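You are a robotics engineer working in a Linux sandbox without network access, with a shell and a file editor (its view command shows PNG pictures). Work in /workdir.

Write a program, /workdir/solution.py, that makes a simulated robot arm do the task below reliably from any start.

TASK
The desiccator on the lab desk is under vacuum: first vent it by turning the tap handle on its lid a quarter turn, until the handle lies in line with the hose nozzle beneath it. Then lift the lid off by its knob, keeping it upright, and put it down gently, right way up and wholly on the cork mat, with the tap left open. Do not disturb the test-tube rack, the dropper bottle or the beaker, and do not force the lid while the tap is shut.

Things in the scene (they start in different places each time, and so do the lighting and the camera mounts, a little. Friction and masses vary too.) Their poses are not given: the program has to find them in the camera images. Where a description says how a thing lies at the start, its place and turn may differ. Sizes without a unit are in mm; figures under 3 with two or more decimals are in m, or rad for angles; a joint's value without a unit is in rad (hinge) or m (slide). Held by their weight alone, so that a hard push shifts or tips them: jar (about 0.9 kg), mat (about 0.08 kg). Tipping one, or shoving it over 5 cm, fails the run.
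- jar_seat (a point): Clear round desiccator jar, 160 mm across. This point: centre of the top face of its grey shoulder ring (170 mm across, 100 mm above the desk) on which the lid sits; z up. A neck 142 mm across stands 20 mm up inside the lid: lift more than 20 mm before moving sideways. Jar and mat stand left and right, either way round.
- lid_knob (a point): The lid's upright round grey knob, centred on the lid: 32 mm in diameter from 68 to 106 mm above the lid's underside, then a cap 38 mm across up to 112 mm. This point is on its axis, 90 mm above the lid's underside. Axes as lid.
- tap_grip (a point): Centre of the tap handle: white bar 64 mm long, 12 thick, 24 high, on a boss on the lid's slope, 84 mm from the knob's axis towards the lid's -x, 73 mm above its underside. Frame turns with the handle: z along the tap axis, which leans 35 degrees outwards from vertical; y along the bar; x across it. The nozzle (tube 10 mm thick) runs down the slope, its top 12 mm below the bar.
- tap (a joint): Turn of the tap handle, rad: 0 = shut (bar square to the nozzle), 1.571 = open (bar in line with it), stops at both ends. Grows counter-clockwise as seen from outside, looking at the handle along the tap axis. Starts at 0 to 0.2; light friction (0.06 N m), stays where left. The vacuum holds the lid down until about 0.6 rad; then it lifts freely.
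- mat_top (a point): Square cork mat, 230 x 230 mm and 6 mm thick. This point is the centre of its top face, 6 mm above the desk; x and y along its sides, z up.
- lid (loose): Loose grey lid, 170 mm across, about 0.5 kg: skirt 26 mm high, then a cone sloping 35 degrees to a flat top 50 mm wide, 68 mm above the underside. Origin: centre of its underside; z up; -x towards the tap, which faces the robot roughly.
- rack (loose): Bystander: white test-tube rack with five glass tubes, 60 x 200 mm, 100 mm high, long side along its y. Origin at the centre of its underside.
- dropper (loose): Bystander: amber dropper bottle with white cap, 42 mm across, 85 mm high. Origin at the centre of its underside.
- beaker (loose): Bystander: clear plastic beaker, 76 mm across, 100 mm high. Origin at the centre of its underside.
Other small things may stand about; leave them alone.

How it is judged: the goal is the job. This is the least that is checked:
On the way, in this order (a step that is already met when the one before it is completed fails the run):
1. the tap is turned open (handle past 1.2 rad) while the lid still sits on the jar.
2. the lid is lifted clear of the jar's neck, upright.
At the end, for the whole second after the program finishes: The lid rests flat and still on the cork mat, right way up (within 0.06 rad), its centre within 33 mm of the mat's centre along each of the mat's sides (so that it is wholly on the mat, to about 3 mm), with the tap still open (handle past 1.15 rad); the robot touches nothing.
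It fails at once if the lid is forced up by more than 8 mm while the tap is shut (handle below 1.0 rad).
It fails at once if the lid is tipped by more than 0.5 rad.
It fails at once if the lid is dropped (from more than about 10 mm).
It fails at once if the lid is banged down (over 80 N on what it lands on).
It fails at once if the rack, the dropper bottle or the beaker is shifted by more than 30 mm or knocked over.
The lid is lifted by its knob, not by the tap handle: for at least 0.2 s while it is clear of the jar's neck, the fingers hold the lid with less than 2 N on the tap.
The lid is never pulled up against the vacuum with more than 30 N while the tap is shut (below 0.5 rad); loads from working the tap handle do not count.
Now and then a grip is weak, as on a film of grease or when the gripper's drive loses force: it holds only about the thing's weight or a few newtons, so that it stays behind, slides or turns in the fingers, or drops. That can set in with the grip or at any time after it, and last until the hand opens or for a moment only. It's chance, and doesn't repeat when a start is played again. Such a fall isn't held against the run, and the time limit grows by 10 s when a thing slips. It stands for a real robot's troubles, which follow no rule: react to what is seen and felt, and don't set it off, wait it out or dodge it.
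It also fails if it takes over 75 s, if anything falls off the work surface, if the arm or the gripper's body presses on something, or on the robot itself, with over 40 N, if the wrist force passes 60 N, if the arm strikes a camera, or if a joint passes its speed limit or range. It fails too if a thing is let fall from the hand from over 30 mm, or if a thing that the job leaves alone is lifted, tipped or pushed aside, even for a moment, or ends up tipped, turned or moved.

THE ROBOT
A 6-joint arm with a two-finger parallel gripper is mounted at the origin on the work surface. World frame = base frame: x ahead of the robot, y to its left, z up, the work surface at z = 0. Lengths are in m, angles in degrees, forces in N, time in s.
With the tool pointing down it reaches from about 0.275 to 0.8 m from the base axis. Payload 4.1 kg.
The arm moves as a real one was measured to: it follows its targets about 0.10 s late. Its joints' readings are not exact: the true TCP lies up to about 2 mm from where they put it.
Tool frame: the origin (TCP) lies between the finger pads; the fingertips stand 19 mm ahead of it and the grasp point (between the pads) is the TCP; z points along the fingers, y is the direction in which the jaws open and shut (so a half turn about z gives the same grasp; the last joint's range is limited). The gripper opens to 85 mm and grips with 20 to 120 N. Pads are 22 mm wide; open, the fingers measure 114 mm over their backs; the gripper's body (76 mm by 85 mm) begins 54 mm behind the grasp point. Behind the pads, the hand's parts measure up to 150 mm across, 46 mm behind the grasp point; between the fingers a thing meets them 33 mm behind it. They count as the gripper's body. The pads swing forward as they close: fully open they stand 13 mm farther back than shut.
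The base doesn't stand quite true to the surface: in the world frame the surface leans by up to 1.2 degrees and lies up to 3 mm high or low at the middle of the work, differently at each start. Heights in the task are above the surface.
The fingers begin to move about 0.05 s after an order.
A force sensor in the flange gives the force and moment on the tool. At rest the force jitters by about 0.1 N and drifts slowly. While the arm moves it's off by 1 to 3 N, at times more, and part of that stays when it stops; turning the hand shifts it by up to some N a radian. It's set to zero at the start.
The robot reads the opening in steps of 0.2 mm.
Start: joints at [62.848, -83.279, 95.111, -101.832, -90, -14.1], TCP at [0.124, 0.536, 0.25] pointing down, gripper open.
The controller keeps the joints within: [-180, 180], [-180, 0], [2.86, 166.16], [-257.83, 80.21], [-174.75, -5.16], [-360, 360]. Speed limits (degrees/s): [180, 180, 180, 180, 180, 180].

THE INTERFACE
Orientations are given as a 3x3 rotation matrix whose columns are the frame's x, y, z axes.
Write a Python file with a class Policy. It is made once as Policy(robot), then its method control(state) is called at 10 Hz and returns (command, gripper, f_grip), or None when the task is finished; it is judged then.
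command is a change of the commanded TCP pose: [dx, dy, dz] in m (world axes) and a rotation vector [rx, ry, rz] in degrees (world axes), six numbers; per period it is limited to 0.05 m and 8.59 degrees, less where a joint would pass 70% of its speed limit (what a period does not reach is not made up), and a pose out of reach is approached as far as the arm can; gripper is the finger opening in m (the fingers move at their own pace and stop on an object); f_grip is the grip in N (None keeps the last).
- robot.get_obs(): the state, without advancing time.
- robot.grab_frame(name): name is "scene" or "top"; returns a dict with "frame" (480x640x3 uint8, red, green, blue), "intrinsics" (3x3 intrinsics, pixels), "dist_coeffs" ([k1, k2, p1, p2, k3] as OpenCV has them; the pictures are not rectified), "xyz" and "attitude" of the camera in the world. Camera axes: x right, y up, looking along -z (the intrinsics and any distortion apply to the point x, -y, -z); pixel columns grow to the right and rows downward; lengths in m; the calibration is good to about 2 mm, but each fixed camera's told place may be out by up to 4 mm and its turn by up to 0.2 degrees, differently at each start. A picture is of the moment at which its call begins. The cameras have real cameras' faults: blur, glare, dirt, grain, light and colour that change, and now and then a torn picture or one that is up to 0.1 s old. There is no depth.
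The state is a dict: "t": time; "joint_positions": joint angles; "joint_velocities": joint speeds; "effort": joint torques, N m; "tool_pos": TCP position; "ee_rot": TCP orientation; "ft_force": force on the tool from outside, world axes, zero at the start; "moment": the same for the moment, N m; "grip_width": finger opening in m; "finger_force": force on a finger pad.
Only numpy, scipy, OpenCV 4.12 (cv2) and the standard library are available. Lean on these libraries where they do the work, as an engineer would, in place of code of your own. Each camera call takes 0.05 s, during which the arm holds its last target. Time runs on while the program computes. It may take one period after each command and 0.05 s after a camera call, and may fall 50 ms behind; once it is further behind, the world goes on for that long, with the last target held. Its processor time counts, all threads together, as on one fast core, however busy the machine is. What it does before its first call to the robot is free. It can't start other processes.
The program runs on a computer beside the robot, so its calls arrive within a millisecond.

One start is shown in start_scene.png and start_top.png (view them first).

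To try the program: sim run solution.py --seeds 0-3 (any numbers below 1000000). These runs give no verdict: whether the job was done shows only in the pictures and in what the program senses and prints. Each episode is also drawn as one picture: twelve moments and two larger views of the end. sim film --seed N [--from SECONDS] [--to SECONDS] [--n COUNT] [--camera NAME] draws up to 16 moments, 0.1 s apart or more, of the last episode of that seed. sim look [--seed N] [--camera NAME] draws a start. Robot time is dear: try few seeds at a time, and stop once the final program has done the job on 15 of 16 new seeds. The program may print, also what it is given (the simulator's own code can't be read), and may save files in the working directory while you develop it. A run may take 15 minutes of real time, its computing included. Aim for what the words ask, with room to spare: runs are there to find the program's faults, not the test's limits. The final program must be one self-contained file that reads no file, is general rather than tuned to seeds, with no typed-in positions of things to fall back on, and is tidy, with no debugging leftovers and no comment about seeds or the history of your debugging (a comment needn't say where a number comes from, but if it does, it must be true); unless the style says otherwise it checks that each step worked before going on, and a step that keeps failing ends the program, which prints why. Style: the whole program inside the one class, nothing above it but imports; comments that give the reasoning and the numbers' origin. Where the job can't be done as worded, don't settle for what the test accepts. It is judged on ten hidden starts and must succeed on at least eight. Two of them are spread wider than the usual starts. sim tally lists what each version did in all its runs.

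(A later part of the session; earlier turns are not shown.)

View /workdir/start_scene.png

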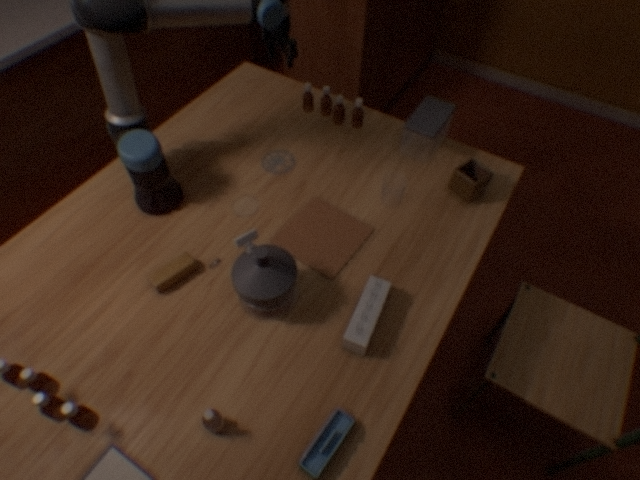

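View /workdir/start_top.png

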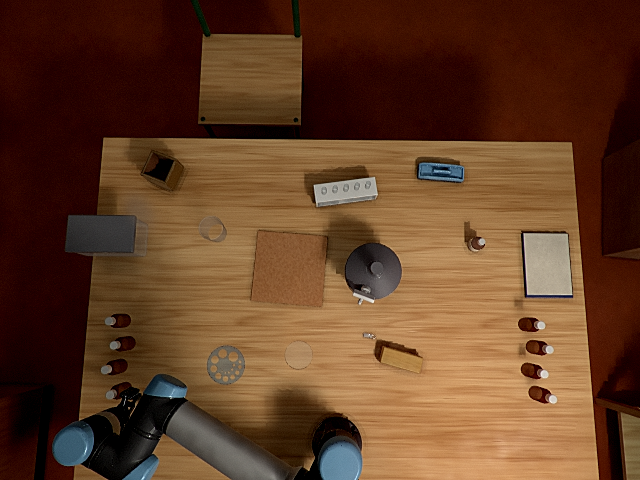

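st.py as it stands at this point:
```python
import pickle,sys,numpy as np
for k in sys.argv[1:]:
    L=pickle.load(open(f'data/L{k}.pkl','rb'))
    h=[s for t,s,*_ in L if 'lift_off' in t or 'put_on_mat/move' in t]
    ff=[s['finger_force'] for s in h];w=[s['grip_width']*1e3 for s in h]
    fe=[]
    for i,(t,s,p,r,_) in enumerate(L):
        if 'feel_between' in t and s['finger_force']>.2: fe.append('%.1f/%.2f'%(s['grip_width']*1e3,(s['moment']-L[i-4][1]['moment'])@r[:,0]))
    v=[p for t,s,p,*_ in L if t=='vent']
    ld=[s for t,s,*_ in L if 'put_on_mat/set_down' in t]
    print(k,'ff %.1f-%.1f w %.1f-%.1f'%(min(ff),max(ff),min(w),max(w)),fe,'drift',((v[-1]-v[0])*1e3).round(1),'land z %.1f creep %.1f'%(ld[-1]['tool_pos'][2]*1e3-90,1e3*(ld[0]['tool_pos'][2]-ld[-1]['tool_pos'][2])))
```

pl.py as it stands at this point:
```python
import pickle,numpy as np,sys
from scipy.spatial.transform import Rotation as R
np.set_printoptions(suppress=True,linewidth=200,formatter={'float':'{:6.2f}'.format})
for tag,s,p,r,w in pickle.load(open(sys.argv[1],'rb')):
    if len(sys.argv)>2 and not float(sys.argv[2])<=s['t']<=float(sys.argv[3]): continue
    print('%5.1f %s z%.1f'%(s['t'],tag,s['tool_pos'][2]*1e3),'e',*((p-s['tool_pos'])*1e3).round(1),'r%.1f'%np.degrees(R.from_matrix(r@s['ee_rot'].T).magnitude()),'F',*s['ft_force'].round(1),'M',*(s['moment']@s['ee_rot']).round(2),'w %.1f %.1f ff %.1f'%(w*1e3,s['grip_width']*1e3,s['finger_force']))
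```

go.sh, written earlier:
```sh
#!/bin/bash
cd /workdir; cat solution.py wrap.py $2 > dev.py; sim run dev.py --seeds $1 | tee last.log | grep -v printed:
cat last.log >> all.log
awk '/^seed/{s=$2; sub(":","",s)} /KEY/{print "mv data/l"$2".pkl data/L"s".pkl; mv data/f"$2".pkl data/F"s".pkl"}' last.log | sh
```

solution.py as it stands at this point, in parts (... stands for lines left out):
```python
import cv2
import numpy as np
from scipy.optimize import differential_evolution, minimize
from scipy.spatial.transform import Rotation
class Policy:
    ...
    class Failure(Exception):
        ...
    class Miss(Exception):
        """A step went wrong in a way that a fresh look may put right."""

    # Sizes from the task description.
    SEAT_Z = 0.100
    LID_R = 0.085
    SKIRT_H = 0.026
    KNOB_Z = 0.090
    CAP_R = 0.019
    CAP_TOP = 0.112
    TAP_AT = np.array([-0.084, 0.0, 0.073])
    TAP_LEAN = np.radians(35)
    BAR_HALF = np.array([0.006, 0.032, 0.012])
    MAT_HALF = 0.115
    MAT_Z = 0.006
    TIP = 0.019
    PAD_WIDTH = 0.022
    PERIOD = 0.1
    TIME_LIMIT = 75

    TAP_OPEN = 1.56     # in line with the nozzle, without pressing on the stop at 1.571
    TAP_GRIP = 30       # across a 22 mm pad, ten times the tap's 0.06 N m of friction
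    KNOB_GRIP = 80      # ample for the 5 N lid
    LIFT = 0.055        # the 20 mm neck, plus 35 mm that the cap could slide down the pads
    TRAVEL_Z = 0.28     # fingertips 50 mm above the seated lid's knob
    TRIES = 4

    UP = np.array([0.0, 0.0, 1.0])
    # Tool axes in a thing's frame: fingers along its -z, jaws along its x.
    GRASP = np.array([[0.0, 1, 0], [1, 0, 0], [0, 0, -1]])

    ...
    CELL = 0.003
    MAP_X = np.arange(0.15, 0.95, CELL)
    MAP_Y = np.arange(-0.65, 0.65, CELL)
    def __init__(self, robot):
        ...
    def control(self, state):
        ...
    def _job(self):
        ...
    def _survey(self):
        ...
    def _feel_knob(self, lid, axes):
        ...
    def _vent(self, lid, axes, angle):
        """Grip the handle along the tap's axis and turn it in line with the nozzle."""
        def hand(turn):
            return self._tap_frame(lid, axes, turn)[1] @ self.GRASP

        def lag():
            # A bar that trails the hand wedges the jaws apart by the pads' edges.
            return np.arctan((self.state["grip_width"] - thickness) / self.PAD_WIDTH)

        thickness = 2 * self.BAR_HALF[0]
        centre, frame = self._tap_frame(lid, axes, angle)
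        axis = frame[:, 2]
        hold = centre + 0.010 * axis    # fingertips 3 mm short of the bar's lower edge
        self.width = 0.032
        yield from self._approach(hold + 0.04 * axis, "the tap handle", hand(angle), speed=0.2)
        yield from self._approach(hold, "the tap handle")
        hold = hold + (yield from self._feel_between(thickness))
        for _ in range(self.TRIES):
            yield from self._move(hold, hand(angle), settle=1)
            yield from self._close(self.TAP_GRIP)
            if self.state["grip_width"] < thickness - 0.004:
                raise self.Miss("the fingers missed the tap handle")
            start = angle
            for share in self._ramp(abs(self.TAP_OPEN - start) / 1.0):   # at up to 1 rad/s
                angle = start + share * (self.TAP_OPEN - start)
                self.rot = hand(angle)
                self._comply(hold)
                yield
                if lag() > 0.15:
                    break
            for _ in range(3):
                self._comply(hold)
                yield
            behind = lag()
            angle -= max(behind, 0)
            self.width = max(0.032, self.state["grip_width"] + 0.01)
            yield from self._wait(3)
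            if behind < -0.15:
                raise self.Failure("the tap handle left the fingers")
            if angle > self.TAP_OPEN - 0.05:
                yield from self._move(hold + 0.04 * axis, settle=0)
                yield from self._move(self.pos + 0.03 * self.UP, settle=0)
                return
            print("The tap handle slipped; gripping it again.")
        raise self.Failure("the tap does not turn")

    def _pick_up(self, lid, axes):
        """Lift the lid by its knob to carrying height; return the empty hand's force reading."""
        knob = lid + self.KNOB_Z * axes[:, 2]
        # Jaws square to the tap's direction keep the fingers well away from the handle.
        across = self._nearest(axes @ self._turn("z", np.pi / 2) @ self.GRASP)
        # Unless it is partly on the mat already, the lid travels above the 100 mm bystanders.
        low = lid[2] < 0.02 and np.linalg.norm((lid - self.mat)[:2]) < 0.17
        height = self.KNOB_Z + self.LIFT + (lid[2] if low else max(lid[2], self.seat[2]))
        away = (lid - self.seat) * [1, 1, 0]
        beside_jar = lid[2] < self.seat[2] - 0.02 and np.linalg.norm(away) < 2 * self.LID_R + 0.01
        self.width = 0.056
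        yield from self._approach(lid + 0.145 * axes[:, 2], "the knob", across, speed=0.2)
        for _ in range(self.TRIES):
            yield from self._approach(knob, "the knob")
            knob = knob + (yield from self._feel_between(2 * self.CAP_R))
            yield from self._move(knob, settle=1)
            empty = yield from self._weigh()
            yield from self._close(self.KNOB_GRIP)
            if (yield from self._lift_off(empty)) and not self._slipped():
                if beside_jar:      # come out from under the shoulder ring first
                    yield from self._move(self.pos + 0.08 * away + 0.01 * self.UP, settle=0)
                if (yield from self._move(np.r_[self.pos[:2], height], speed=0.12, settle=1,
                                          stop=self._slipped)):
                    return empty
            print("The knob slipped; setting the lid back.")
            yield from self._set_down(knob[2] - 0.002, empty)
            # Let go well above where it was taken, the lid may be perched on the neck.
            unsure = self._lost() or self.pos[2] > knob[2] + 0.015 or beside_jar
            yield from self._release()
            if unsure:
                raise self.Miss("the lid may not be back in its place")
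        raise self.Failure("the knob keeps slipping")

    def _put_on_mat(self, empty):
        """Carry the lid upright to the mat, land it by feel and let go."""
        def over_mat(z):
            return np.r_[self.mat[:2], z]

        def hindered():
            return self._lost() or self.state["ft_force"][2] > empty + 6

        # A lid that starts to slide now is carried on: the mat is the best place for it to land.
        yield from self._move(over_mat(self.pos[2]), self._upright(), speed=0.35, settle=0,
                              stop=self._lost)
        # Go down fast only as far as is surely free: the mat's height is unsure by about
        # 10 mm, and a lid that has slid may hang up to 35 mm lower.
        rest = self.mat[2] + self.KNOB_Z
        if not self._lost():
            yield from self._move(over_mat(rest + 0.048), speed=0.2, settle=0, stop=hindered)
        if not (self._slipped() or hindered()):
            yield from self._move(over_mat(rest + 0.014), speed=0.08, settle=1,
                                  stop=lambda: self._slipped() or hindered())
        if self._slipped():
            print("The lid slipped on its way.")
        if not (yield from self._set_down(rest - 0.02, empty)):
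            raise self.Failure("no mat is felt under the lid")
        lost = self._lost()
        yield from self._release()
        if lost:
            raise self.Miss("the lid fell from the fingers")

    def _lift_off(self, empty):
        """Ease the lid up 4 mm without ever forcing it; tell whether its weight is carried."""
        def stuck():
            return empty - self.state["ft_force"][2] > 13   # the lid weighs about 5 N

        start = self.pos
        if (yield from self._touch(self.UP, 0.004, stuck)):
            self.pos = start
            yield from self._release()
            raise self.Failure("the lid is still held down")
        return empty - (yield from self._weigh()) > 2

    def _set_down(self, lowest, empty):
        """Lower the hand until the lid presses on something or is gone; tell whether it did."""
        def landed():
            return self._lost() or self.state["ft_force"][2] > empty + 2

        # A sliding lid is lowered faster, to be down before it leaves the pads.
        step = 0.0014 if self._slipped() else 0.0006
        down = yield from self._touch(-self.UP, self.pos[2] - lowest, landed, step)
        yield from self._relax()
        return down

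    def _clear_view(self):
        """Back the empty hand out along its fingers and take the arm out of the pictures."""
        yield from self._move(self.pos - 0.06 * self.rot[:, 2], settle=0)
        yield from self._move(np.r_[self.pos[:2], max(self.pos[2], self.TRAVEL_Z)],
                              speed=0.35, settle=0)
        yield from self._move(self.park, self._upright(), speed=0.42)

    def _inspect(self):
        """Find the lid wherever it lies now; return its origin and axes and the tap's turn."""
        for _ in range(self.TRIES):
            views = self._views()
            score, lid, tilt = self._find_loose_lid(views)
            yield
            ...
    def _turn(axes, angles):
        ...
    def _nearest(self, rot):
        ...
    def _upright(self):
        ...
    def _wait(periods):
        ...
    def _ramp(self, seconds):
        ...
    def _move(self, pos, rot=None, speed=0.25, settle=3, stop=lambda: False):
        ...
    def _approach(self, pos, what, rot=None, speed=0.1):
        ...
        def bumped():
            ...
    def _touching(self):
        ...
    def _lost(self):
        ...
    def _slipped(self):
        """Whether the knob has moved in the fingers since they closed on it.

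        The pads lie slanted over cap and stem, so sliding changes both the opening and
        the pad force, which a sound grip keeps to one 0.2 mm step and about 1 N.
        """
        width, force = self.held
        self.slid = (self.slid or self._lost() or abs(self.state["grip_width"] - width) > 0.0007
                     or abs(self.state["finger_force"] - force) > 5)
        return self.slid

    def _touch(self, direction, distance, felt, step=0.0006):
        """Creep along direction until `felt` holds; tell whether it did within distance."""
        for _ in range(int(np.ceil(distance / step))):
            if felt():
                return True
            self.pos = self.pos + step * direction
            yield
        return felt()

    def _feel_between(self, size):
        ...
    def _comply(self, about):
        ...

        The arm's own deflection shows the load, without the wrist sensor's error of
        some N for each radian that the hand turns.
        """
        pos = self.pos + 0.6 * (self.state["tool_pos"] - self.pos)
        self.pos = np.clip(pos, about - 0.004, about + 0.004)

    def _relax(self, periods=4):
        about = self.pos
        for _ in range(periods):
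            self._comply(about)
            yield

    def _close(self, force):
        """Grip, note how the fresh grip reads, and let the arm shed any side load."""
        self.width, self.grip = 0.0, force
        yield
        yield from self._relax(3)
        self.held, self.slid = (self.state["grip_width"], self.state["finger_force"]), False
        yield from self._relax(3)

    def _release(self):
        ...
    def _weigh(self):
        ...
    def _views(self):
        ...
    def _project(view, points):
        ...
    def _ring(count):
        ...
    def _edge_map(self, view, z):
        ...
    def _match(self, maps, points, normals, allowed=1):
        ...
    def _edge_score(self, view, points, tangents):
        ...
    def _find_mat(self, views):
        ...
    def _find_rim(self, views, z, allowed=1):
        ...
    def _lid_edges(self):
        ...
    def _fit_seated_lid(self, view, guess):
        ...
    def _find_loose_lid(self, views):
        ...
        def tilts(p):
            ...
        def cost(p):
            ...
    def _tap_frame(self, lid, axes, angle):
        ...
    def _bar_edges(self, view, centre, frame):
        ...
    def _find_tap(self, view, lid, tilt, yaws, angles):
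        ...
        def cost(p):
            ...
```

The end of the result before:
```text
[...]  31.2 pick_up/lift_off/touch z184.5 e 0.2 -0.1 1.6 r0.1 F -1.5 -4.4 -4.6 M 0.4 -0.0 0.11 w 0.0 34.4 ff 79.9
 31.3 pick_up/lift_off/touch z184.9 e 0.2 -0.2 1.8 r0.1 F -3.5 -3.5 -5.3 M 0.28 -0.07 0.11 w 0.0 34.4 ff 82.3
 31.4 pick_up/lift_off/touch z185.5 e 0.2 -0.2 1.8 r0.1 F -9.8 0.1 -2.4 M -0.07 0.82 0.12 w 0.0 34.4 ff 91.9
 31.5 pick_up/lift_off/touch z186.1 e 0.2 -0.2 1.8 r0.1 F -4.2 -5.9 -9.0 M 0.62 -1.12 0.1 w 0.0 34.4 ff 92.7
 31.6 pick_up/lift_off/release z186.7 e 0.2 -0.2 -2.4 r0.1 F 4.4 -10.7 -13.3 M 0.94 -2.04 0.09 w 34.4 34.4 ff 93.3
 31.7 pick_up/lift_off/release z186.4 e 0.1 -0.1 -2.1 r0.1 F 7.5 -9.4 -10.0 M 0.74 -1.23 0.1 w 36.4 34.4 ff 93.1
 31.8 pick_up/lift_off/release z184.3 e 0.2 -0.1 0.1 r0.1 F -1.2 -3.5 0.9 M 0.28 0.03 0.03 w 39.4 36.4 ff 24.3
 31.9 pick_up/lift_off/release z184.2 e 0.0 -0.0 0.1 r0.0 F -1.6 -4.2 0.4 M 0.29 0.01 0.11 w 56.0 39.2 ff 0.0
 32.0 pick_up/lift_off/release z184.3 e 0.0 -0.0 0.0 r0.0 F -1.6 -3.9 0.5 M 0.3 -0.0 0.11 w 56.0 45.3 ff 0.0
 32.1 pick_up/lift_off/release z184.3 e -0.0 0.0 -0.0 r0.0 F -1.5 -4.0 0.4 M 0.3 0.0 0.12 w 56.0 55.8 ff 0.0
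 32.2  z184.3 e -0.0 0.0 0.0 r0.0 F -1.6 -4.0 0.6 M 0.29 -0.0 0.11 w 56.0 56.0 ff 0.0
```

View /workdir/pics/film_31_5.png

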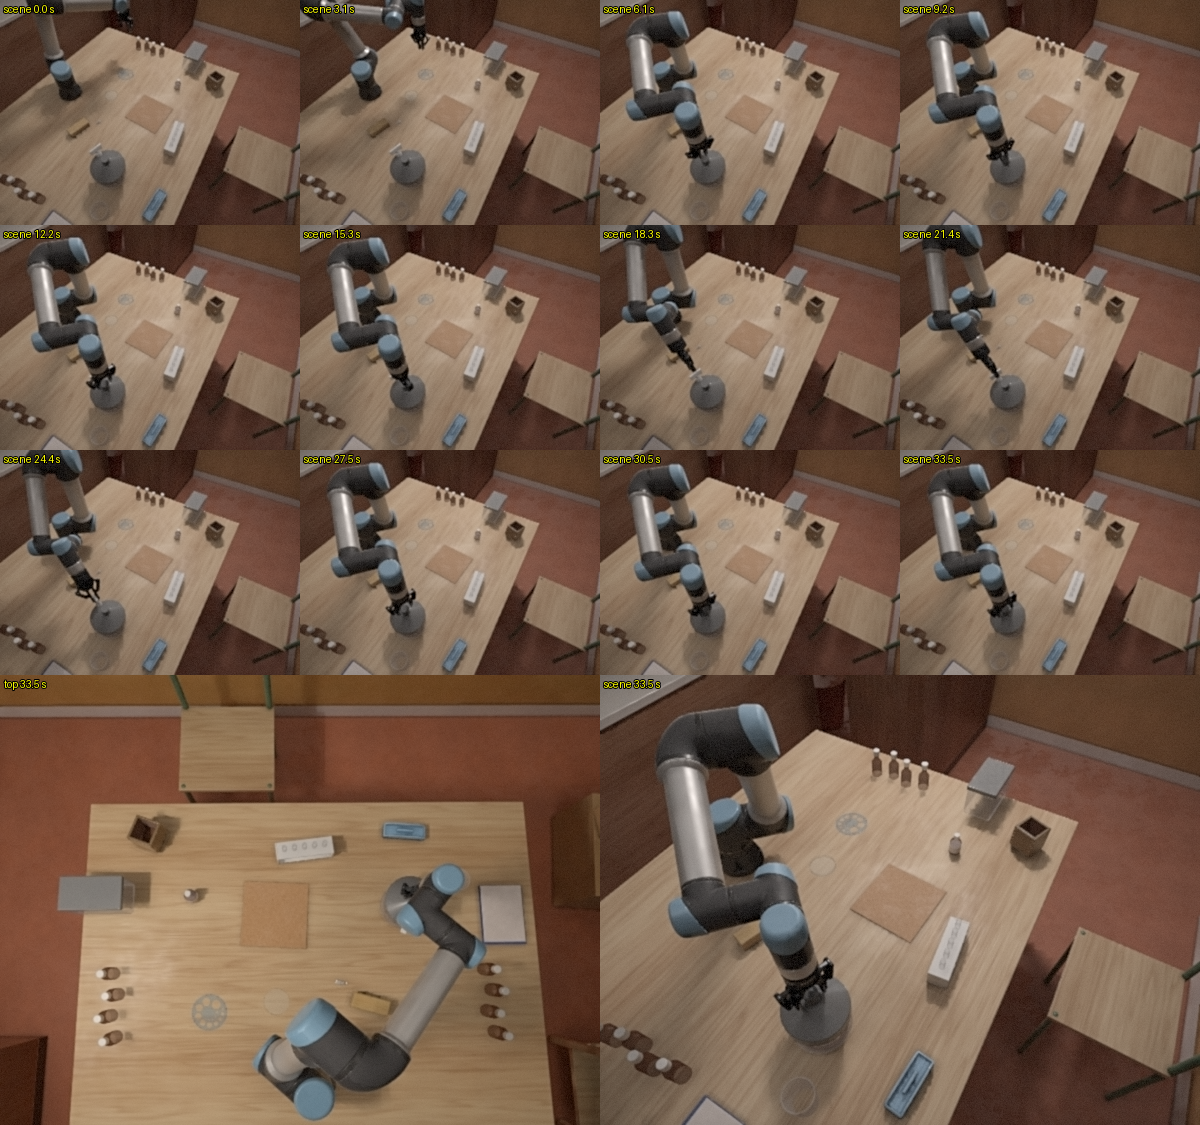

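```bash
cd /workdir; cat > x1.py <<'E'

P1=Policy
class Policy(P1):
    def _feel_between(s,size):
        if size>.02: return (yield from super()._feel_between(size))
        p0=s.pos; z=s.rot[:,2]
        for d in (0.012,0.006,0.003,0):
            s.width=.02
            yield from s._move(s.pos-z*((s.pos-p0)@z)-d*z)
            m0=s.state['moment'].copy();o=[]
            for w in np.arange(.018,.0095,-.0005):
                s.width=w; s._comply(s.pos); yield
                o.append('%.1f:%.1f/%.2f/%.2f'%(s.state['grip_width']*1e3,s.state['finger_force'],*((s.state['moment']-m0)@s.rot)[[0,2]]))
            print(d,*o)
        s.width=.02
        yield
        return s.pos-p0
E
./go.sh 5; python3 st.py 5; ./go.sh 9 x1.py
```

```text
seed 5: ran (33.52 s, 0.72 s of it while the program computed)
  peaks (forces smoothed over 0.04 s; joint_speed as a share of its limit): {'wrist_N': 11.45, 'joint_speed': 0.56}
    Giving up at 32.2 s: the lid is still held down.
    KEY 263528 seat [ 0.585 -0.33   0.094] mat [0.561 0.119 0.004] {'top': [5.6, -5.2, -6.1], 'scene': [-0.4, 1.3, -6.1]}
seed 5 drawn, picture: /workdir/pics/film_32_5.png
1 run
seed 9: ran (51.33 s, 1.82 s of it while the program computed)
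  peaks (forces smoothed over 0.04 s; joint_speed as a share of its limit): {'wrist_N': 10.25, 'joint_speed': 0.59}
    0.012 18.1:0.0/-0.00/-0.00 17.4:0.0/-0.00/-0.00 17.0:0.0/-0.00/0.00 16.6:0.0/-0.00/-0.00 15.9:0.0/-0.00/-0.00 15.5:0.0/-0.01/0.00 15.0:0.0/0.00/-0.00 14.6:0.0/-0.00/0.00 14.0:0.0/0.00/0.00 13.5:0.0/-0.00/0.00 13.1:0.0/-0.00/0.00 12.4:0.0/-0.01/0.00 12.0:0.3/-0.14/0.00 11.8:9.4/0.00/-0.01 11.3:18.8/0.08/-0.00 11.1:28.1/0.15/-0.01 11.1:29.8/0.13/0.00
    0.006 18.1:0.0/0.01/0.00 17.4:0.0/-0.00/0.00 17.0:0.0/0.01/0.00 16.6:0.0/0.00/-0.00 15.9:0.0/0.00/0.00 15.5:0.0/-0.00/-0.00 15.0:0.0/-0.00/0.00 14.6:0.0/0.00/0.00 14.0:0.0/0.01/-0.00 13.5:0.0/0.01/-0.00 13.1:0.0/-0.00/-0.00 12.4:0.0/0.00/-0.00 12.0:0.6/0.04/-0.00 11.8:10.8/0.17/-0.01 11.6:21.4/0.25/-0.01 11.3:29.5/0.21/0.00 11.3:29.5/0.20/0.00
    0.003 18.1:0.0/0.00/-0.00 17.4:0.0/0.01/0.00 17.0:0.0/0.00/-0.00 16.6:0.0/0.01/0.00 15.9:0.0/0.02/0.00 15.5:0.0/0.01/0.01 15.0:0.0/0.01/-0.00 14.6:0.0/0.01/-0.00 14.0:0.0/0.01/-0.00 13.5:0.0/0.00/0.00 13.1:0.0/0.01/-0.00 12.4:0.0/0.00/0.00 12.0:0.9/0.11/-0.00 11.8:11.4/0.27/0.00 11.6:22.7/0.27/0.00 11.3:29.6/0.26/0.01 11.3:29.6/0.24/0.01
    0 18.1:0.0/0.00/-0.00 17.4:0.0/0.01/-0.00 17.0:0.0/0.00/-0.00 16.6:0.0/0.01/-0.00 15.9:0.0/0.02/-0.01 15.5:0.6/0.07/-0.00 15.0:1.7/0.10/-0.00 14.6:2.1/0.01/-0.01 14.0:2.0/0.11/-0.00 13.5:1.7/0.06/-0.00 13.1:1.6/0.24/-0.00 12.6:1.4/0.30/-0.01 12.0:2.0/-0.12/-0.00 11.8:12.2/0.02/0.01 11.6:24.1/0.16/0.01 11.3:30.1/0.18/0.01 11.3:30.0/0.17/0.03
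    loose 0.420 [ 0.5732 -0.0885  0.0062] [0. 0. 1.]
    Done: lid 3 mm off the mat's centre, tap at 1.50 rad.
    KEY 397369 seat [0.486 0.131 0.101] mat [ 0.573 -0.092  0.006] {'top': [-2.9, -0.8, 0.9], 'scene': [4.8, -2.8, 0.9]}
seed 9 drawn, picture: /workdir/pics/film_33_9.png
1 run
Traceback (most recent call last):
  File "/workdir/st.py", line 11, in <module>
    print(k,'ff %.1f-%.1f w %.1f-%.1f'%(min(ff),max(ff),min(w),max(w)),fe,'drift',((v[-1]-v[0])*1e3).round(1),'land z %.1f creep %.1f'%(ld[-1]['tool_pos'][2]*1e3-90,1e3*(ld[0]['tool_pos'][2]-ld[-1]['tool_pos'][2])))
                                                                                                                                        ~~^^^^
IndexError: list index out of range
```

```bash
cd /workdir; cat > x2.py <<'E'

P1=Policy
class Policy(P1):
    def _pick_up(s,lid,axes):
        across = s._nearest(axes @ s._turn("z", np.pi / 2) @ s.GRASP)
        s.width=.056
        yield from s._approach(lid + 0.145 * axes[:, 2], "the knob", across, speed=0.2)
        for h,f in ((90,80),(90,40),(90,25),(90,60),(96,40),(96,80),(104,40),(104,80),(90,80),(90,110)):
            k=lid+h*1e-3*s.UP; s.width=.045
            yield from s._move(k,speed=.1,settle=2)
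            yield from s._close(f)
            p=s.pos;o=[]
            for i in range(16):
                if i<10: s.pos=s.pos+.0006*s.UP
                yield
                o.append(np.r_[s.state['finger_force'],s.state['grip_width']*1e3,s.state['ft_force']])
            o=np.array(o)[4:]
            print(h,f,'ff',o[:,0].min().round(1),o[:,0].max().round(1),'w',o[:,1].min().round(1),o[:,1].max().round(1),'Fstd',o[:,2:].std(0).round(1))
            yield from s._move(p,speed=.02,settle=2)
            s.width=.045
            yield from s._wait(2)
        raise s.Failure('experiment over')
E
./go.sh 5 x2.py;./go.sh 1 x2.py
```

```text
seed 5: ran (65.85 s, 0.75 s of it while the program computed)
  peaks (forces smoothed over 0.04 s; joint_speed as a share of its limit): {'wrist_N': 11.59, 'joint_speed': 0.56}
    90 80 ff 92.3 96.2 w 34.4 34.4 Fstd [6.3 4.5 5.1]
    90 40 ff 40.5 40.5 w 35.8 35.8 Fstd [0.2 0.2 0.2]
    90 25 ff 25.6 25.7 w 36.4 36.4 Fstd [0.2 0.2 0.2]
    90 60 ff 60.3 60.3 w 35.1 35.1 Fstd [0.3 0.2 0.2]
    96 40 ff 40.5 40.5 w 36.2 36.2 Fstd [0.2 0.1 0.2]
    96 80 ff 80.0 80.1 w 35.1 35.1 Fstd [0.2 0.3 0.2]
    104 40 ff 40.5 40.5 w 36.0 36.0 Fstd [0.3 0.2 0.2]
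    104 80 ff 80.0 80.1 w 34.7 34.7 Fstd [0.3 0.2 0.2]
    90 80 ff 80.1 80.1 w 34.4 34.4 Fstd [0.2 0.2 0.3]
    90 110 ff 109.6 109.6 w 33.8 33.8 Fstd [0.3 0.2 0.2]
    Giving up at 64.5 s: experiment over.
    KEY 263528 seat [ 0.585 -0.33   0.094] mat [0.561 0.119 0.004] {'top': [5.6, -5.2, -6.1], 'scene': [-0.4, 1.3, -6.1]}
seed 5 drawn, picture: /workdir/pics/film_34_5.png
1 run
seed 1: ran (63.36 s, 0.76 s of it while the program computed)
  peaks (forces smoothed over 0.04 s; joint_speed as a share of its limit): {'wrist_N': 5.56, 'joint_speed': 0.42}
    90 80 ff 82.6 83.1 w 34.7 34.7 Fstd [0.2 0.2 0.3]
    90 40 ff 40.4 40.4 w 36.0 36.0 Fstd [0.2 0.2 0.2]
    90 25 ff 25.6 25.6 w 36.4 36.4 Fstd [0.2 0.1 0.2]
    90 60 ff 60.3 60.3 w 35.1 35.1 Fstd [0.3 0.3 0.3]
    96 40 ff 40.4 40.5 w 36.2 36.2 Fstd [0.2 0.3 0.2]
    96 80 ff 80.0 80.0 w 35.1 35.1 Fstd [0.2 0.3 0.3]
    104 40 ff 40.4 40.5 w 36.0 36.0 Fstd [0.2 0.2 0.3]
    104 80 ff 80.0 80.0 w 34.7 34.7 Fstd [0.2 0.2 0.2]
    90 80 ff 80.1 80.1 w 34.7 34.7 Fstd [0.3 0.2 0.3]
    90 110 ff 109.6 109.6 w 33.8 33.8 Fstd [0.3 0.3 0.2]
    Giving up at 62.1 s: experiment over.
    KEY 53628 seat [ 0.621 -0.121  0.101] mat [0.547 0.104 0.006] {'top': [6.6, -8.4, 0.7], 'scene': [2.6, -1.1, 0.7]}
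seed 1 drawn, picture: /workdir/pics/film_35_1.png
1 run
```

```bash
cd /workdir; head -8 ed.py > edh.py; cp edh.py ed2.py; cat >> ed2.py <<'E'
rep("    KNOB_Z = 0.090\n","")
rep('''    KNOB_GRIP = 80      # ample for the 5 N lid
    LIFT = 0.055        # the 20 mm neck, plus 35 mm that the cap could slide down the pads
''','''    KNOB_GRIP = 45      # ample for the 5 N lid; a much harder grip can chatter on the cap
    KNOB_Z = 0.093      # TCP above the lid's underside: the cap is high on the pads
    SLIDE = 0.033       # about how far the cap could slide down the pads and still be held
    LIFT = 0.022 + SLIDE    # clears the 20 mm neck even then
''')
rep('''centre + 0.010 * axis    # fingertips 3 mm short of the bar's lower edge''','''centre + 0.015 * axis    # pads on the bar's top 16 mm, above its thicker hub''')
rep('''            print("The knob slipped; setting the lid back.")
            yield from self._set_down(knob[2] - 0.002, empty)
''','''            print("The lid slipped or stuck; setting it back.")
            yield from self._set_down(knob[2], 0.002, empty)
''')
rep('"the knob keeps slipping"','"the lid keeps slipping or sticking"')
block('''        def over_mat(z):''','''        lost = self._lost()''','''        def hindered():
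            return self._lost() or self.state["ft_force"][2] > empty + 6

        # A lid that starts to slide now is carried on: the mat is the best place for it to land.
        yield from self._move(np.r_[self.mat[:2], self.pos[2]], self._upright(), speed=0.35,
                              settle=0, stop=self._lost)
        # Go down fast only as far as is surely free: the desk's lean leaves the mat's
        # height unsure by about 10 mm, and the lid may have slid down unnoticed.
        rest, doubt = self.mat[2] + self.KNOB_Z, 0.012
        if not self._lost():
            yield from self._move(np.r_[self.mat[:2], rest + doubt + self.SLIDE], speed=0.2,
                                  settle=0, stop=hindered)
        if not (yield from self._set_down(rest + doubt, 3 * doubt, empty)):
            raise self.Failure("no mat is felt under the lid")
        if self.slid:
            print("The lid slipped on its way.")
''')
block('    def _lift_off','    def _clear_view','''    def _lift_off(self, empty):
        """Ease the lid up 4 mm without ever forcing it; tell whether it hangs freely."""
        def stuck():
            return empty - self.state["ft_force"][2] > 11   # lid 5 N, with the jar 14 N

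        if (yield from self._touch(self.UP, 0.004, stuck)):
            return False
        return empty - (yield from self._weigh()) > 2

    def _set_down(self, near, beyond, empty):
        """Lower the hand until the lid is borne or gone; tell whether that happened.

        Contact is expected from the height `near` down to `beyond` below it.
        """
        while self.pos[2] > near - beyond:
            # A sliding lid is not slowed for landing, so that it is down before it falls.
            step = 2 * self.CREEP if self._slipped() or self.pos[2] > near else self.CREEP
            self.pos = self.pos - step * self.UP
            yield
            if self._lost():
                return True
            if self.state["ft_force"][2] > empty + 2:
                self.pos = self.pos + 0.7 * step * self.UP  # the arm is about a step behind
                yield from self._wait(2)
                # Never let go on one reading: a hanging lid also sags the arm by 0.4 mm.
                if self.state["tool_pos"][2] > self.pos[2] - 0.0001:
                    yield from self._relax(3)
                    return True
        return False

''')
block('''        """Whether the knob has moved''','''        for _ in range(int(np.ceil(distance''','''        """Whether the grip on the knob has faltered since the fingers closed on it.

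        A sound grip keeps the opening to one 0.2 mm step and the pad force to about 1 N;
        a sliding knob changes the one and lowers the other.
        """
        self.slid = (self.slid or self._lost() or abs(self.state["grip_width"] - self.held) > 0.0007
                     or self.state["finger_force"] < 0.9 * self.KNOB_GRIP)
        return self.slid

    def _touch(self, direction, distance, felt):
        """Creep along direction until `felt` holds; tell whether it did within distance."""
''')
rep("np.ceil(distance / step)","np.ceil(distance / self.CREEP)")
rep("self.pos + step * direction","self.pos + self.CREEP * direction")
rep('''    TRIES = 4
''','''    CREEP = 0.0006      # per period; at about 15 N/mm of stiffness a touch stays near 10 N
    TRIES = 4
''')
rep("def _relax(self, periods=4)","def _relax(self, periods)")
rep('''self.held, self.slid = (self.state["grip_width"], self.state["finger_force"]), False''','''self.held, self.slid = self.state["grip_width"], False''')
rep("note how the fresh grip reads","note the opening")
open('solution.py','w').write(s)
E
python3 ed2.py; ./go.sh 5 | grep -v drawn; ./go.sh 11-16| grep -v drawn; python3 st.py 5 11 12 13 14 15 16
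```

```text
seed 5: ran (48.31 s, 2.01 s of it while the program computed)
  peaks (forces smoothed over 0.04 s; joint_speed as a share of its limit): {'wrist_N': 7.33, 'joint_speed': 0.56}
    loose 0.435 [0.5613 0.116  0.0057] [0. 0. 1.]
    Done: lid 3 mm off the mat's centre, tap at 1.59 rad.
    KEY 263528 seat [ 0.585 -0.33   0.094] mat [0.564 0.118 0.004] {'top': [5.6, -5.2, -6.1], 'scene': [-0.4, 1.3, -6.1]}
1 run
seed 11: stopped at 75.00 s: out of time (75.0 s, 2.22 s of it while the program computed)
  peaks (forces smoothed over 0.04 s; joint_speed as a share of its limit): {'wrist_N': 4.75, 'joint_speed': 0.59}
    Looking again: the fingers missed the tap handle.
    Looking again: the fingers missed the tap handle.
seed 12: ran (46.48 s, 2.08 s of it while the program computed)
  peaks (forces smoothed over 0.04 s; joint_speed as a share of its limit): {'wrist_N': 7.69, 'joint_speed': 0.42}
    loose 0.409 [ 0.5903 -0.2485  0.0158] [0. 0. 1.]
    Done: lid 3 mm off the mat's centre, tap at 1.53 rad.
    KEY 476729 seat [0.462 0.279 0.098] mat [ 0.591 -0.251  0.006] {'top': [0.7, 0.1, -1.6], 'scene': [-5.8, 9.6, -1.6]}
seed 13: ran (46.73 s, 2.03 s of it while the program computed)
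  peaks (forces smoothed over 0.04 s; joint_speed as a share of its limit): {'wrist_N': 9.36, 'joint_speed': 0.41}
    loose 0.430 [0.5958 0.0947 0.0056] [0. 0. 1.]
    Done: lid 4 mm off the mat's centre, tap at 1.51 rad.
    KEY 845120 seat [ 0.547 -0.153  0.101] mat [0.594 0.091 0.006] {'top': [-0.3, -2.1, 0.5], 'scene': [3.5, -0.3, 0.5]}
seed 14: ran (46.05 s, 1.95 s of it while the program computed)
  peaks (forces smoothed over 0.04 s; joint_speed as a share of its limit): {'wrist_N': 6.17, 'joint_speed': 0.48}
    loose 0.429 [ 0.6472 -0.064   0.0071] [0. 0. 1.]
    Done: lid 1 mm off the mat's centre, tap at 1.59 rad.
    KEY 179487 seat [0.678 0.228 0.1  ] mat [ 0.648 -0.065  0.006] {'top': [4.0, -2.2, 0.5], 'scene': [2.3, -1.5, 0.5]}
seed 15: ran (47.99 s, 1.89 s of it while the program computed)
  peaks (forces smoothed over 0.04 s; joint_speed as a share of its limit): {'wrist_N': 9.06, 'joint_speed': 0.41}
    loose 0.443 [ 0.4534 -0.2011  0.    ] [0. 0. 1.]
    Done: lid 5 mm off the mat's centre, tap at 1.59 rad.
    KEY 611377 seat [0.508 0.236 0.101] mat [ 0.453 -0.206  0.006] {'top': [2.5, -1.4, 1.1], 'scene': [-1.2, 0.9, 1.1]}
seed 16: ran (63.88 s, 3.18 s of it while the program computed)
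  peaks (forces smoothed over 0.04 s; joint_speed as a share of its limit): {'wrist_N': 5.85, 'joint_speed': 0.41}
    The lid slipped or stuck; setting it back.
    Looking again: the lid may not be back in its place.
    loose 0.399 [ 0.6105 -0.2489  0.1059] [0. 0. 1.]
    The lid is not on the mat; fetching it again.
    loose 0.427 [0.6492 0.2633 0.0068] [0. 0. 1.]
    Done: lid 8 mm off the mat's centre, tap at 1.60 rad.
    KEY 795598 seat [ 0.612 -0.25   0.106] mat [0.648 0.271 0.008] {'top': [2.5, 4.4, 6.2], 'scene': [0.8, -3.6, 6.2]}
6 run
5 ff 44.8-45.5 w 36.0-36.0 ['40.1/0.36', '44.0/-0.24'] drift [0.8 0.5 0.7] land z 10.7 creep 45.4
Traceback (most recent call last):
  File "/workdir/st.py", line 3, in <module>
    L=pickle.load(open(f'data/L{k}.pkl','rb'))
                  ~~~~^^^^^^^^^^^^^^^^^^^^^^^
FileNotFoundError: [Errno 2] No such file or directory: 'data/L11.pkl'
```

```bash
cd /workdir; python3 st.py 12 13 14 15 16; python3 pl.py data/L16.pkl 26 33 | awk '!/feel_between.*ff 0.0/ && !/approach/' | head -50
cat > x3.py <<'E'

P1=Policy
class Policy(P1):
    def _find_tap(s,*a):
        r=super()._find_tap(*a); print('tap',r[0],np.arctan2(r[1][1,0],r[1][0,0]),r[2]); return r
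    def _feel_knob(s,*a):
        raise s.Failure('stop')
E
sim film --seed 11 --from 16 --to 22 --n 4 --camera top; ./go.sh 11 x3.py
```

```text
12 ff 44.8-45.5 w 36.0-36.2 ['48.0/0.38', '42.7/0.55', '13.1/0.33'] drift [-0.  -0.9 -0.3] land z 14.6 creep 41.8
13 ff 44.8-45.5 w 36.0-36.2 ['41.4/-0.30', '40.1/-0.34'] drift [0.4 0.7 0.5] land z 10.6 creep 46.6
14 ff 44.8-45.3 w 36.0-36.2 ['45.3/-0.25', '13.1/0.20'] drift [ 0.1 -0.4  0.4] land z 11.5 creep 45.8
15 ff 44.8-45.5 w 36.0-36.2 ['39.0/-0.40', '39.0/-0.32'] drift [ 0.2 -0.2  0.5] land z 3.3 creep 54.3
16 ff 44.8-45.4 w 36.0-36.2 ['41.4/-0.39', '40.5/-0.45', '40.5/-0.35'] drift [0.5 0.6 0.9] land z 11.0 creep 48.0
 27.8 pick_up/feel_between z199.3 e -0.0 -0.1 -0.0 r0.0 F 2.1 7.6 1.4 M -0.65 -0.1 -0.01 w 46.4 40.5 ff 0.9
 27.9 pick_up/move z199.3 e -0.1 0.3 -0.0 r0.0 F 3.5 5.7 0.5 M -0.19 -0.21 0.01 w 46.4 45.6 ff 0.0
 28.0 pick_up/move z199.3 e -0.2 0.8 -0.0 r0.0 F 3.2 6.1 0.2 M -0.18 -0.21 0.01 w 46.4 46.4 ff 0.0
 28.1 pick_up/move z199.2 e -0.2 0.8 0.0 r0.0 F 3.5 5.9 -0.3 M -0.18 -0.21 0.01 w 46.4 46.4 ff 0.0
 28.2 pick_up/move z199.2 e -0.1 0.3 0.0 r0.0 F 3.1 5.8 -0.0 M -0.18 -0.2 0.01 w 46.4 46.4 ff 0.0
 28.3 pick_up/weigh z199.2 e -0.0 0.0 -0.0 r0.0 F 3.3 5.6 0.4 M -0.2 -0.2 0.01 w 46.4 46.4 ff 0.0
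 28.4 pick_up/weigh z199.2 e -0.0 0.0 -0.0 r0.0 F 3.1 5.7 0.3 M -0.18 -0.19 0.01 w 46.4 46.4 ff 0.0
 28.5 pick_up/weigh z199.2 e -0.0 -0.0 0.0 r0.0 F 3.0 5.8 0.2 M -0.19 -0.19 0.0 w 46.4 46.4 ff 0.0
 28.6 pick_up/close z199.2 e -0.0 0.0 0.0 r0.0 F 3.2 5.8 0.4 M -0.19 -0.2 0.0 w 0.0 46.4 ff 0.0
 28.7 pick_up/close/relax z199.2 e -0.0 0.0 -0.0 r0.0 F 3.1 5.5 0.3 M -0.18 -0.2 0.0 w 0.0 40.5 ff 0.0
 28.8 pick_up/close/relax z199.5 e -0.0 -0.0 -0.1 r0.0 F 2.1 6.5 3.0 M -0.56 0.0 0.01 w 0.0 36.2 ff 44.5
 28.9 pick_up/close/relax z199.5 e -0.0 -0.0 -0.0 r0.0 F 2.3 6.1 2.1 M -0.49 -0.04 0.01 w 0.0 36.2 ff 44.6
 29.0 pick_up/close/relax z199.5 e -0.0 -0.0 -0.0 r0.0 F 2.9 6.1 0.9 M -0.29 -0.15 0.03 w 0.0 36.2 ff 44.7
 29.1 pick_up/close/relax z199.5 e -0.0 -0.0 -0.0 r0.0 F 3.0 6.0 0.2 M -0.25 -0.16 0.03 w 0.0 36.0 ff 44.8
 29.2 pick_up/close/relax z199.5 e -0.0 -0.0 -0.0 r0.0 F 3.1 5.6 0.4 M -0.24 -0.16 0.03 w 0.0 36.0 ff 44.8
 29.3 pick_up/lift_off/touch z199.5 e 0.0 -0.0 0.6 r0.0 F 3.0 5.4 0.3 M -0.22 -0.17 0.02 w 0.0 36.0 ff 44.8
 29.4 pick_up/lift_off/touch z199.5 e 0.0 -0.0 1.1 r0.0 F 4.2 5.3 -2.3 M -0.05 -0.32 0.02 w 0.0 36.0 ff 45.1
 29.5 pick_up/lift_off/touch z199.8 e 0.1 -0.1 1.5 r0.1 F 2.8 5.3 -3.6 M -0.14 -0.22 0.0 w 0.0 36.0 ff 45.2
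 29.6 pick_up/lift_off/touch z200.3 e 0.1 -0.1 1.6 r0.1 F 3.2 5.8 -3.7 M -0.16 -0.2 0.01 w 0.0 36.0 ff 45.2
 29.7 pick_up/lift_off/touch z200.9 e 0.1 -0.1 1.6 r0.1 F 3.2 5.5 -3.7 M -0.16 -0.21 0.0 w 0.0 36.0 ff 45.2
 29.8 pick_up/lift_off/touch z201.5 e 0.1 -0.1 1.6 r0.1 F 2.7 5.1 -3.9 M -0.14 -0.19 0.01 w 0.0 36.0 ff 45.2
 29.9 pick_up/lift_off/touch z202.1 e 0.1 -0.1 1.5 r0.1 F 3.1 5.5 -3.7 M -0.14 -0.19 0.0 w 0.0 36.0 ff 45.2
 30.0 pick_up/lift_off/weigh z202.7 e 0.1 -0.1 1.0 r0.1 F 3.0 5.0 -3.6 M -0.13 -0.18 0.01 w 0.0 36.0 ff 45.2
 30.1 pick_up/lift_off/weigh z203.2 e 0.1 -0.1 0.5 r0.1 F 3.2 5.5 -3.6 M -0.16 -0.16 0.01 w 0.0 36.0 ff 45.2
 30.2 pick_up/lift_off/weigh z203.3 e 0.1 -0.1 0.4 r0.1 F 3.2 5.0 -3.8 M -0.1 -0.22 -0.0 w 0.0 36.0 ff 45.2
 30.3 pick_up/move z203.3 e 0.1 -0.1 2.9 r0.1 F 3.2 5.4 -4.0 M -0.1 -0.22 -0.0 w 0.0 36.0 ff 45.2
 30.4 pick_up/move z203.8 e 0.2 -0.1 9.4 r0.1 F 2.9 4.9 -3.8 M -0.12 -0.18 -0.0 w 0.0 36.0 ff 45.2
 30.5 pick_up/move z206.9 e 0.2 -0.1 16.4 r0.1 F 2.7 5.3 -5.2 M -0.14 -0.18 0.0 w 0.0 36.0 ff 45.2
 30.6 pick_up/move z214.0 e 0.2 -0.1 20.5 r0.1 F 3.9 5.3 -3.6 M -0.14 -0.19 0.01 w 0.0 35.8 ff 45.2
 30.7 pick_up/move z224.0 e 0.1 -0.1 20.7 r0.1 F 3.1 4.1 -3.9 M -0.11 -0.18 0.0 w 0.0 35.5 ff 45.2
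 30.8 pick_up/set_down z234.9 e 0.0 0.0 8.6 r0.0 F 2.6 5.1 -2.9 M -0.0 -0.19 -0.0 w 0.0 34.0 ff 44.8
 30.9 pick_up/release z243.1 e -0.2 0.2 0.4 r0.1 F 3.3 4.6 1.0 M -0.16 -0.18 0.02 w 32.0 18.1 ff 0.0
 31.0 pick_up/release z243.6 e -0.0 0.0 -0.1 r0.0 F 3.0 5.4 0.5 M -0.17 -0.19 0.02 w 34.0 15.9 ff 0.0
 31.1 pick_up/release z243.5 e -0.0 0.0 -0.0 r0.0 F 3.5 5.3 0.1 M -0.18 -0.19 0.01 w 37.0 30.7 ff 0.0
 31.2 pick_up/release z243.5 e -0.0 0.0 -0.0 r0.0 F 3.4 5.7 -0.2 M -0.18 -0.19 0.01 w 56.0 36.8 ff 0.0
 31.3 pick_up/release z243.5 e -0.0 0.0 0.0 r0.0 F 3.1 5.4 0.3 M -0.18 -0.19 0.01 w 56.0 42.9 ff 0.0
 31.4 pick_up/release z243.5 e -0.0 0.0 0.0 r0.0 F 3.2 5.3 -0.1 M -0.17 -0.19 0.02 w 56.0 55.6 ff 0.0
 31.5 clear_view/move z243.5 e -0.0 -0.0 8.8 r0.0 F 3.4 5.7 -0.2 M -0.17 -0.2 0.01 w 56.0 56.0 ff 0.0
 31.6 clear_view/move z245.4 e 0.1 -0.1 28.1 r0.1 F 2.9 5.3 -1.1 M -0.17 -0.17 0.0 w 56.0 56.0 ff 0.0
 31.7 clear_view/move z255.8 e 0.1 -0.1 38.9 r0.1 F 3.2 7.1 -1.7 M -0.19 -0.2 0.0 w 56.0 56.0 ff 0.0
 31.8 clear_view/move z275.4 e -0.1 0.1 28.1 r0.0 F 3.1 5.6 -1.5 M -0.16 -0.18 0.01 w 56.0 56.0 ff 0.0
 31.9 clear_view/move z293.9 e -0.3 0.2 9.7 r0.1 F 3.4 5.5 0.6 M -0.17 -0.17 -0.01 w 56.0 56.0 ff 0.0
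 32.0 clear_view/move z302.3 e -0.2 0.1 1.2 r0.1 F 2.9 5.7 0.5 M -0.16 -0.16 0.0 w 56.0 56.0 ff 0.0
 32.1 clear_view/move z303.5 e -0.1 0.0 0.0 r0.0 F 3.0 5.7 0.0 M -0.18 -0.18 0.0 w 56.0 56.0 ff 0.0
 32.2 clear_view/move z303.5 e -1.0 1.6 -0.1 r0.0 F 2.9 5.5 -0.5 M -0.17 -0.18 -0.0 w 56.0 56.0 ff 0.0
 32.3 clear_view/move z303.5 e -3.7 5.9 -0.1 r0.0 F 3.6 5.1 -0.1 M -0.15 -0.19 0.01 w 56.0 56.0 ff 0.0
 32.4 clear_view/move z303.3 e -7.2 11.7 -0.2 r0.0 F 3.9 5.2 -0.1 M -0.12 -0.21 0.0 w 56.0 56.0 ff 0.0
 32.5 clear_view/move z303.2 e -10.9 17.5 -0.4 r0.0 F 3.1 5.2 -0.1 M -0.13 -0.2 0.0 w 56.0 56.0 ff 0.0
 32.6 clear_view/move z303.0 e -14.5 23.3 -0.6 r0.0 F 3.0 5.4 0.1 M -0.1 -0.2 0.01 w 56.0 56.0 ff 0.0
 32.7 clear_view/move z302.7 e -17.9 28.8 -0.8 r0.0 F 4.5 5.5 0.3 M -0.12 -0.2 0.01 w 56.0 56.0 ff 0.0
picture: /workdir/pics/part_0_11.png
seed 11: ran (2.76 s, 0.76 s of it while the program computed)
  peaks (forces smoothed over 0.04 s; joint_speed as a share of its limit): {'wrist_N': 0.02, 'joint_speed': 0.0}
    tap 0.2063505719731257 1.5068945312500024 0.06469726562500001
    Giving up at 1.5 s: stop.
    KEY 904961 seat None mat [0.609 0.157 0.006] {'top': 0.0, 'scene': 0.0}
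seed 11 drawn, picture: /workdir/pics/film_43_11.png
1 run
```

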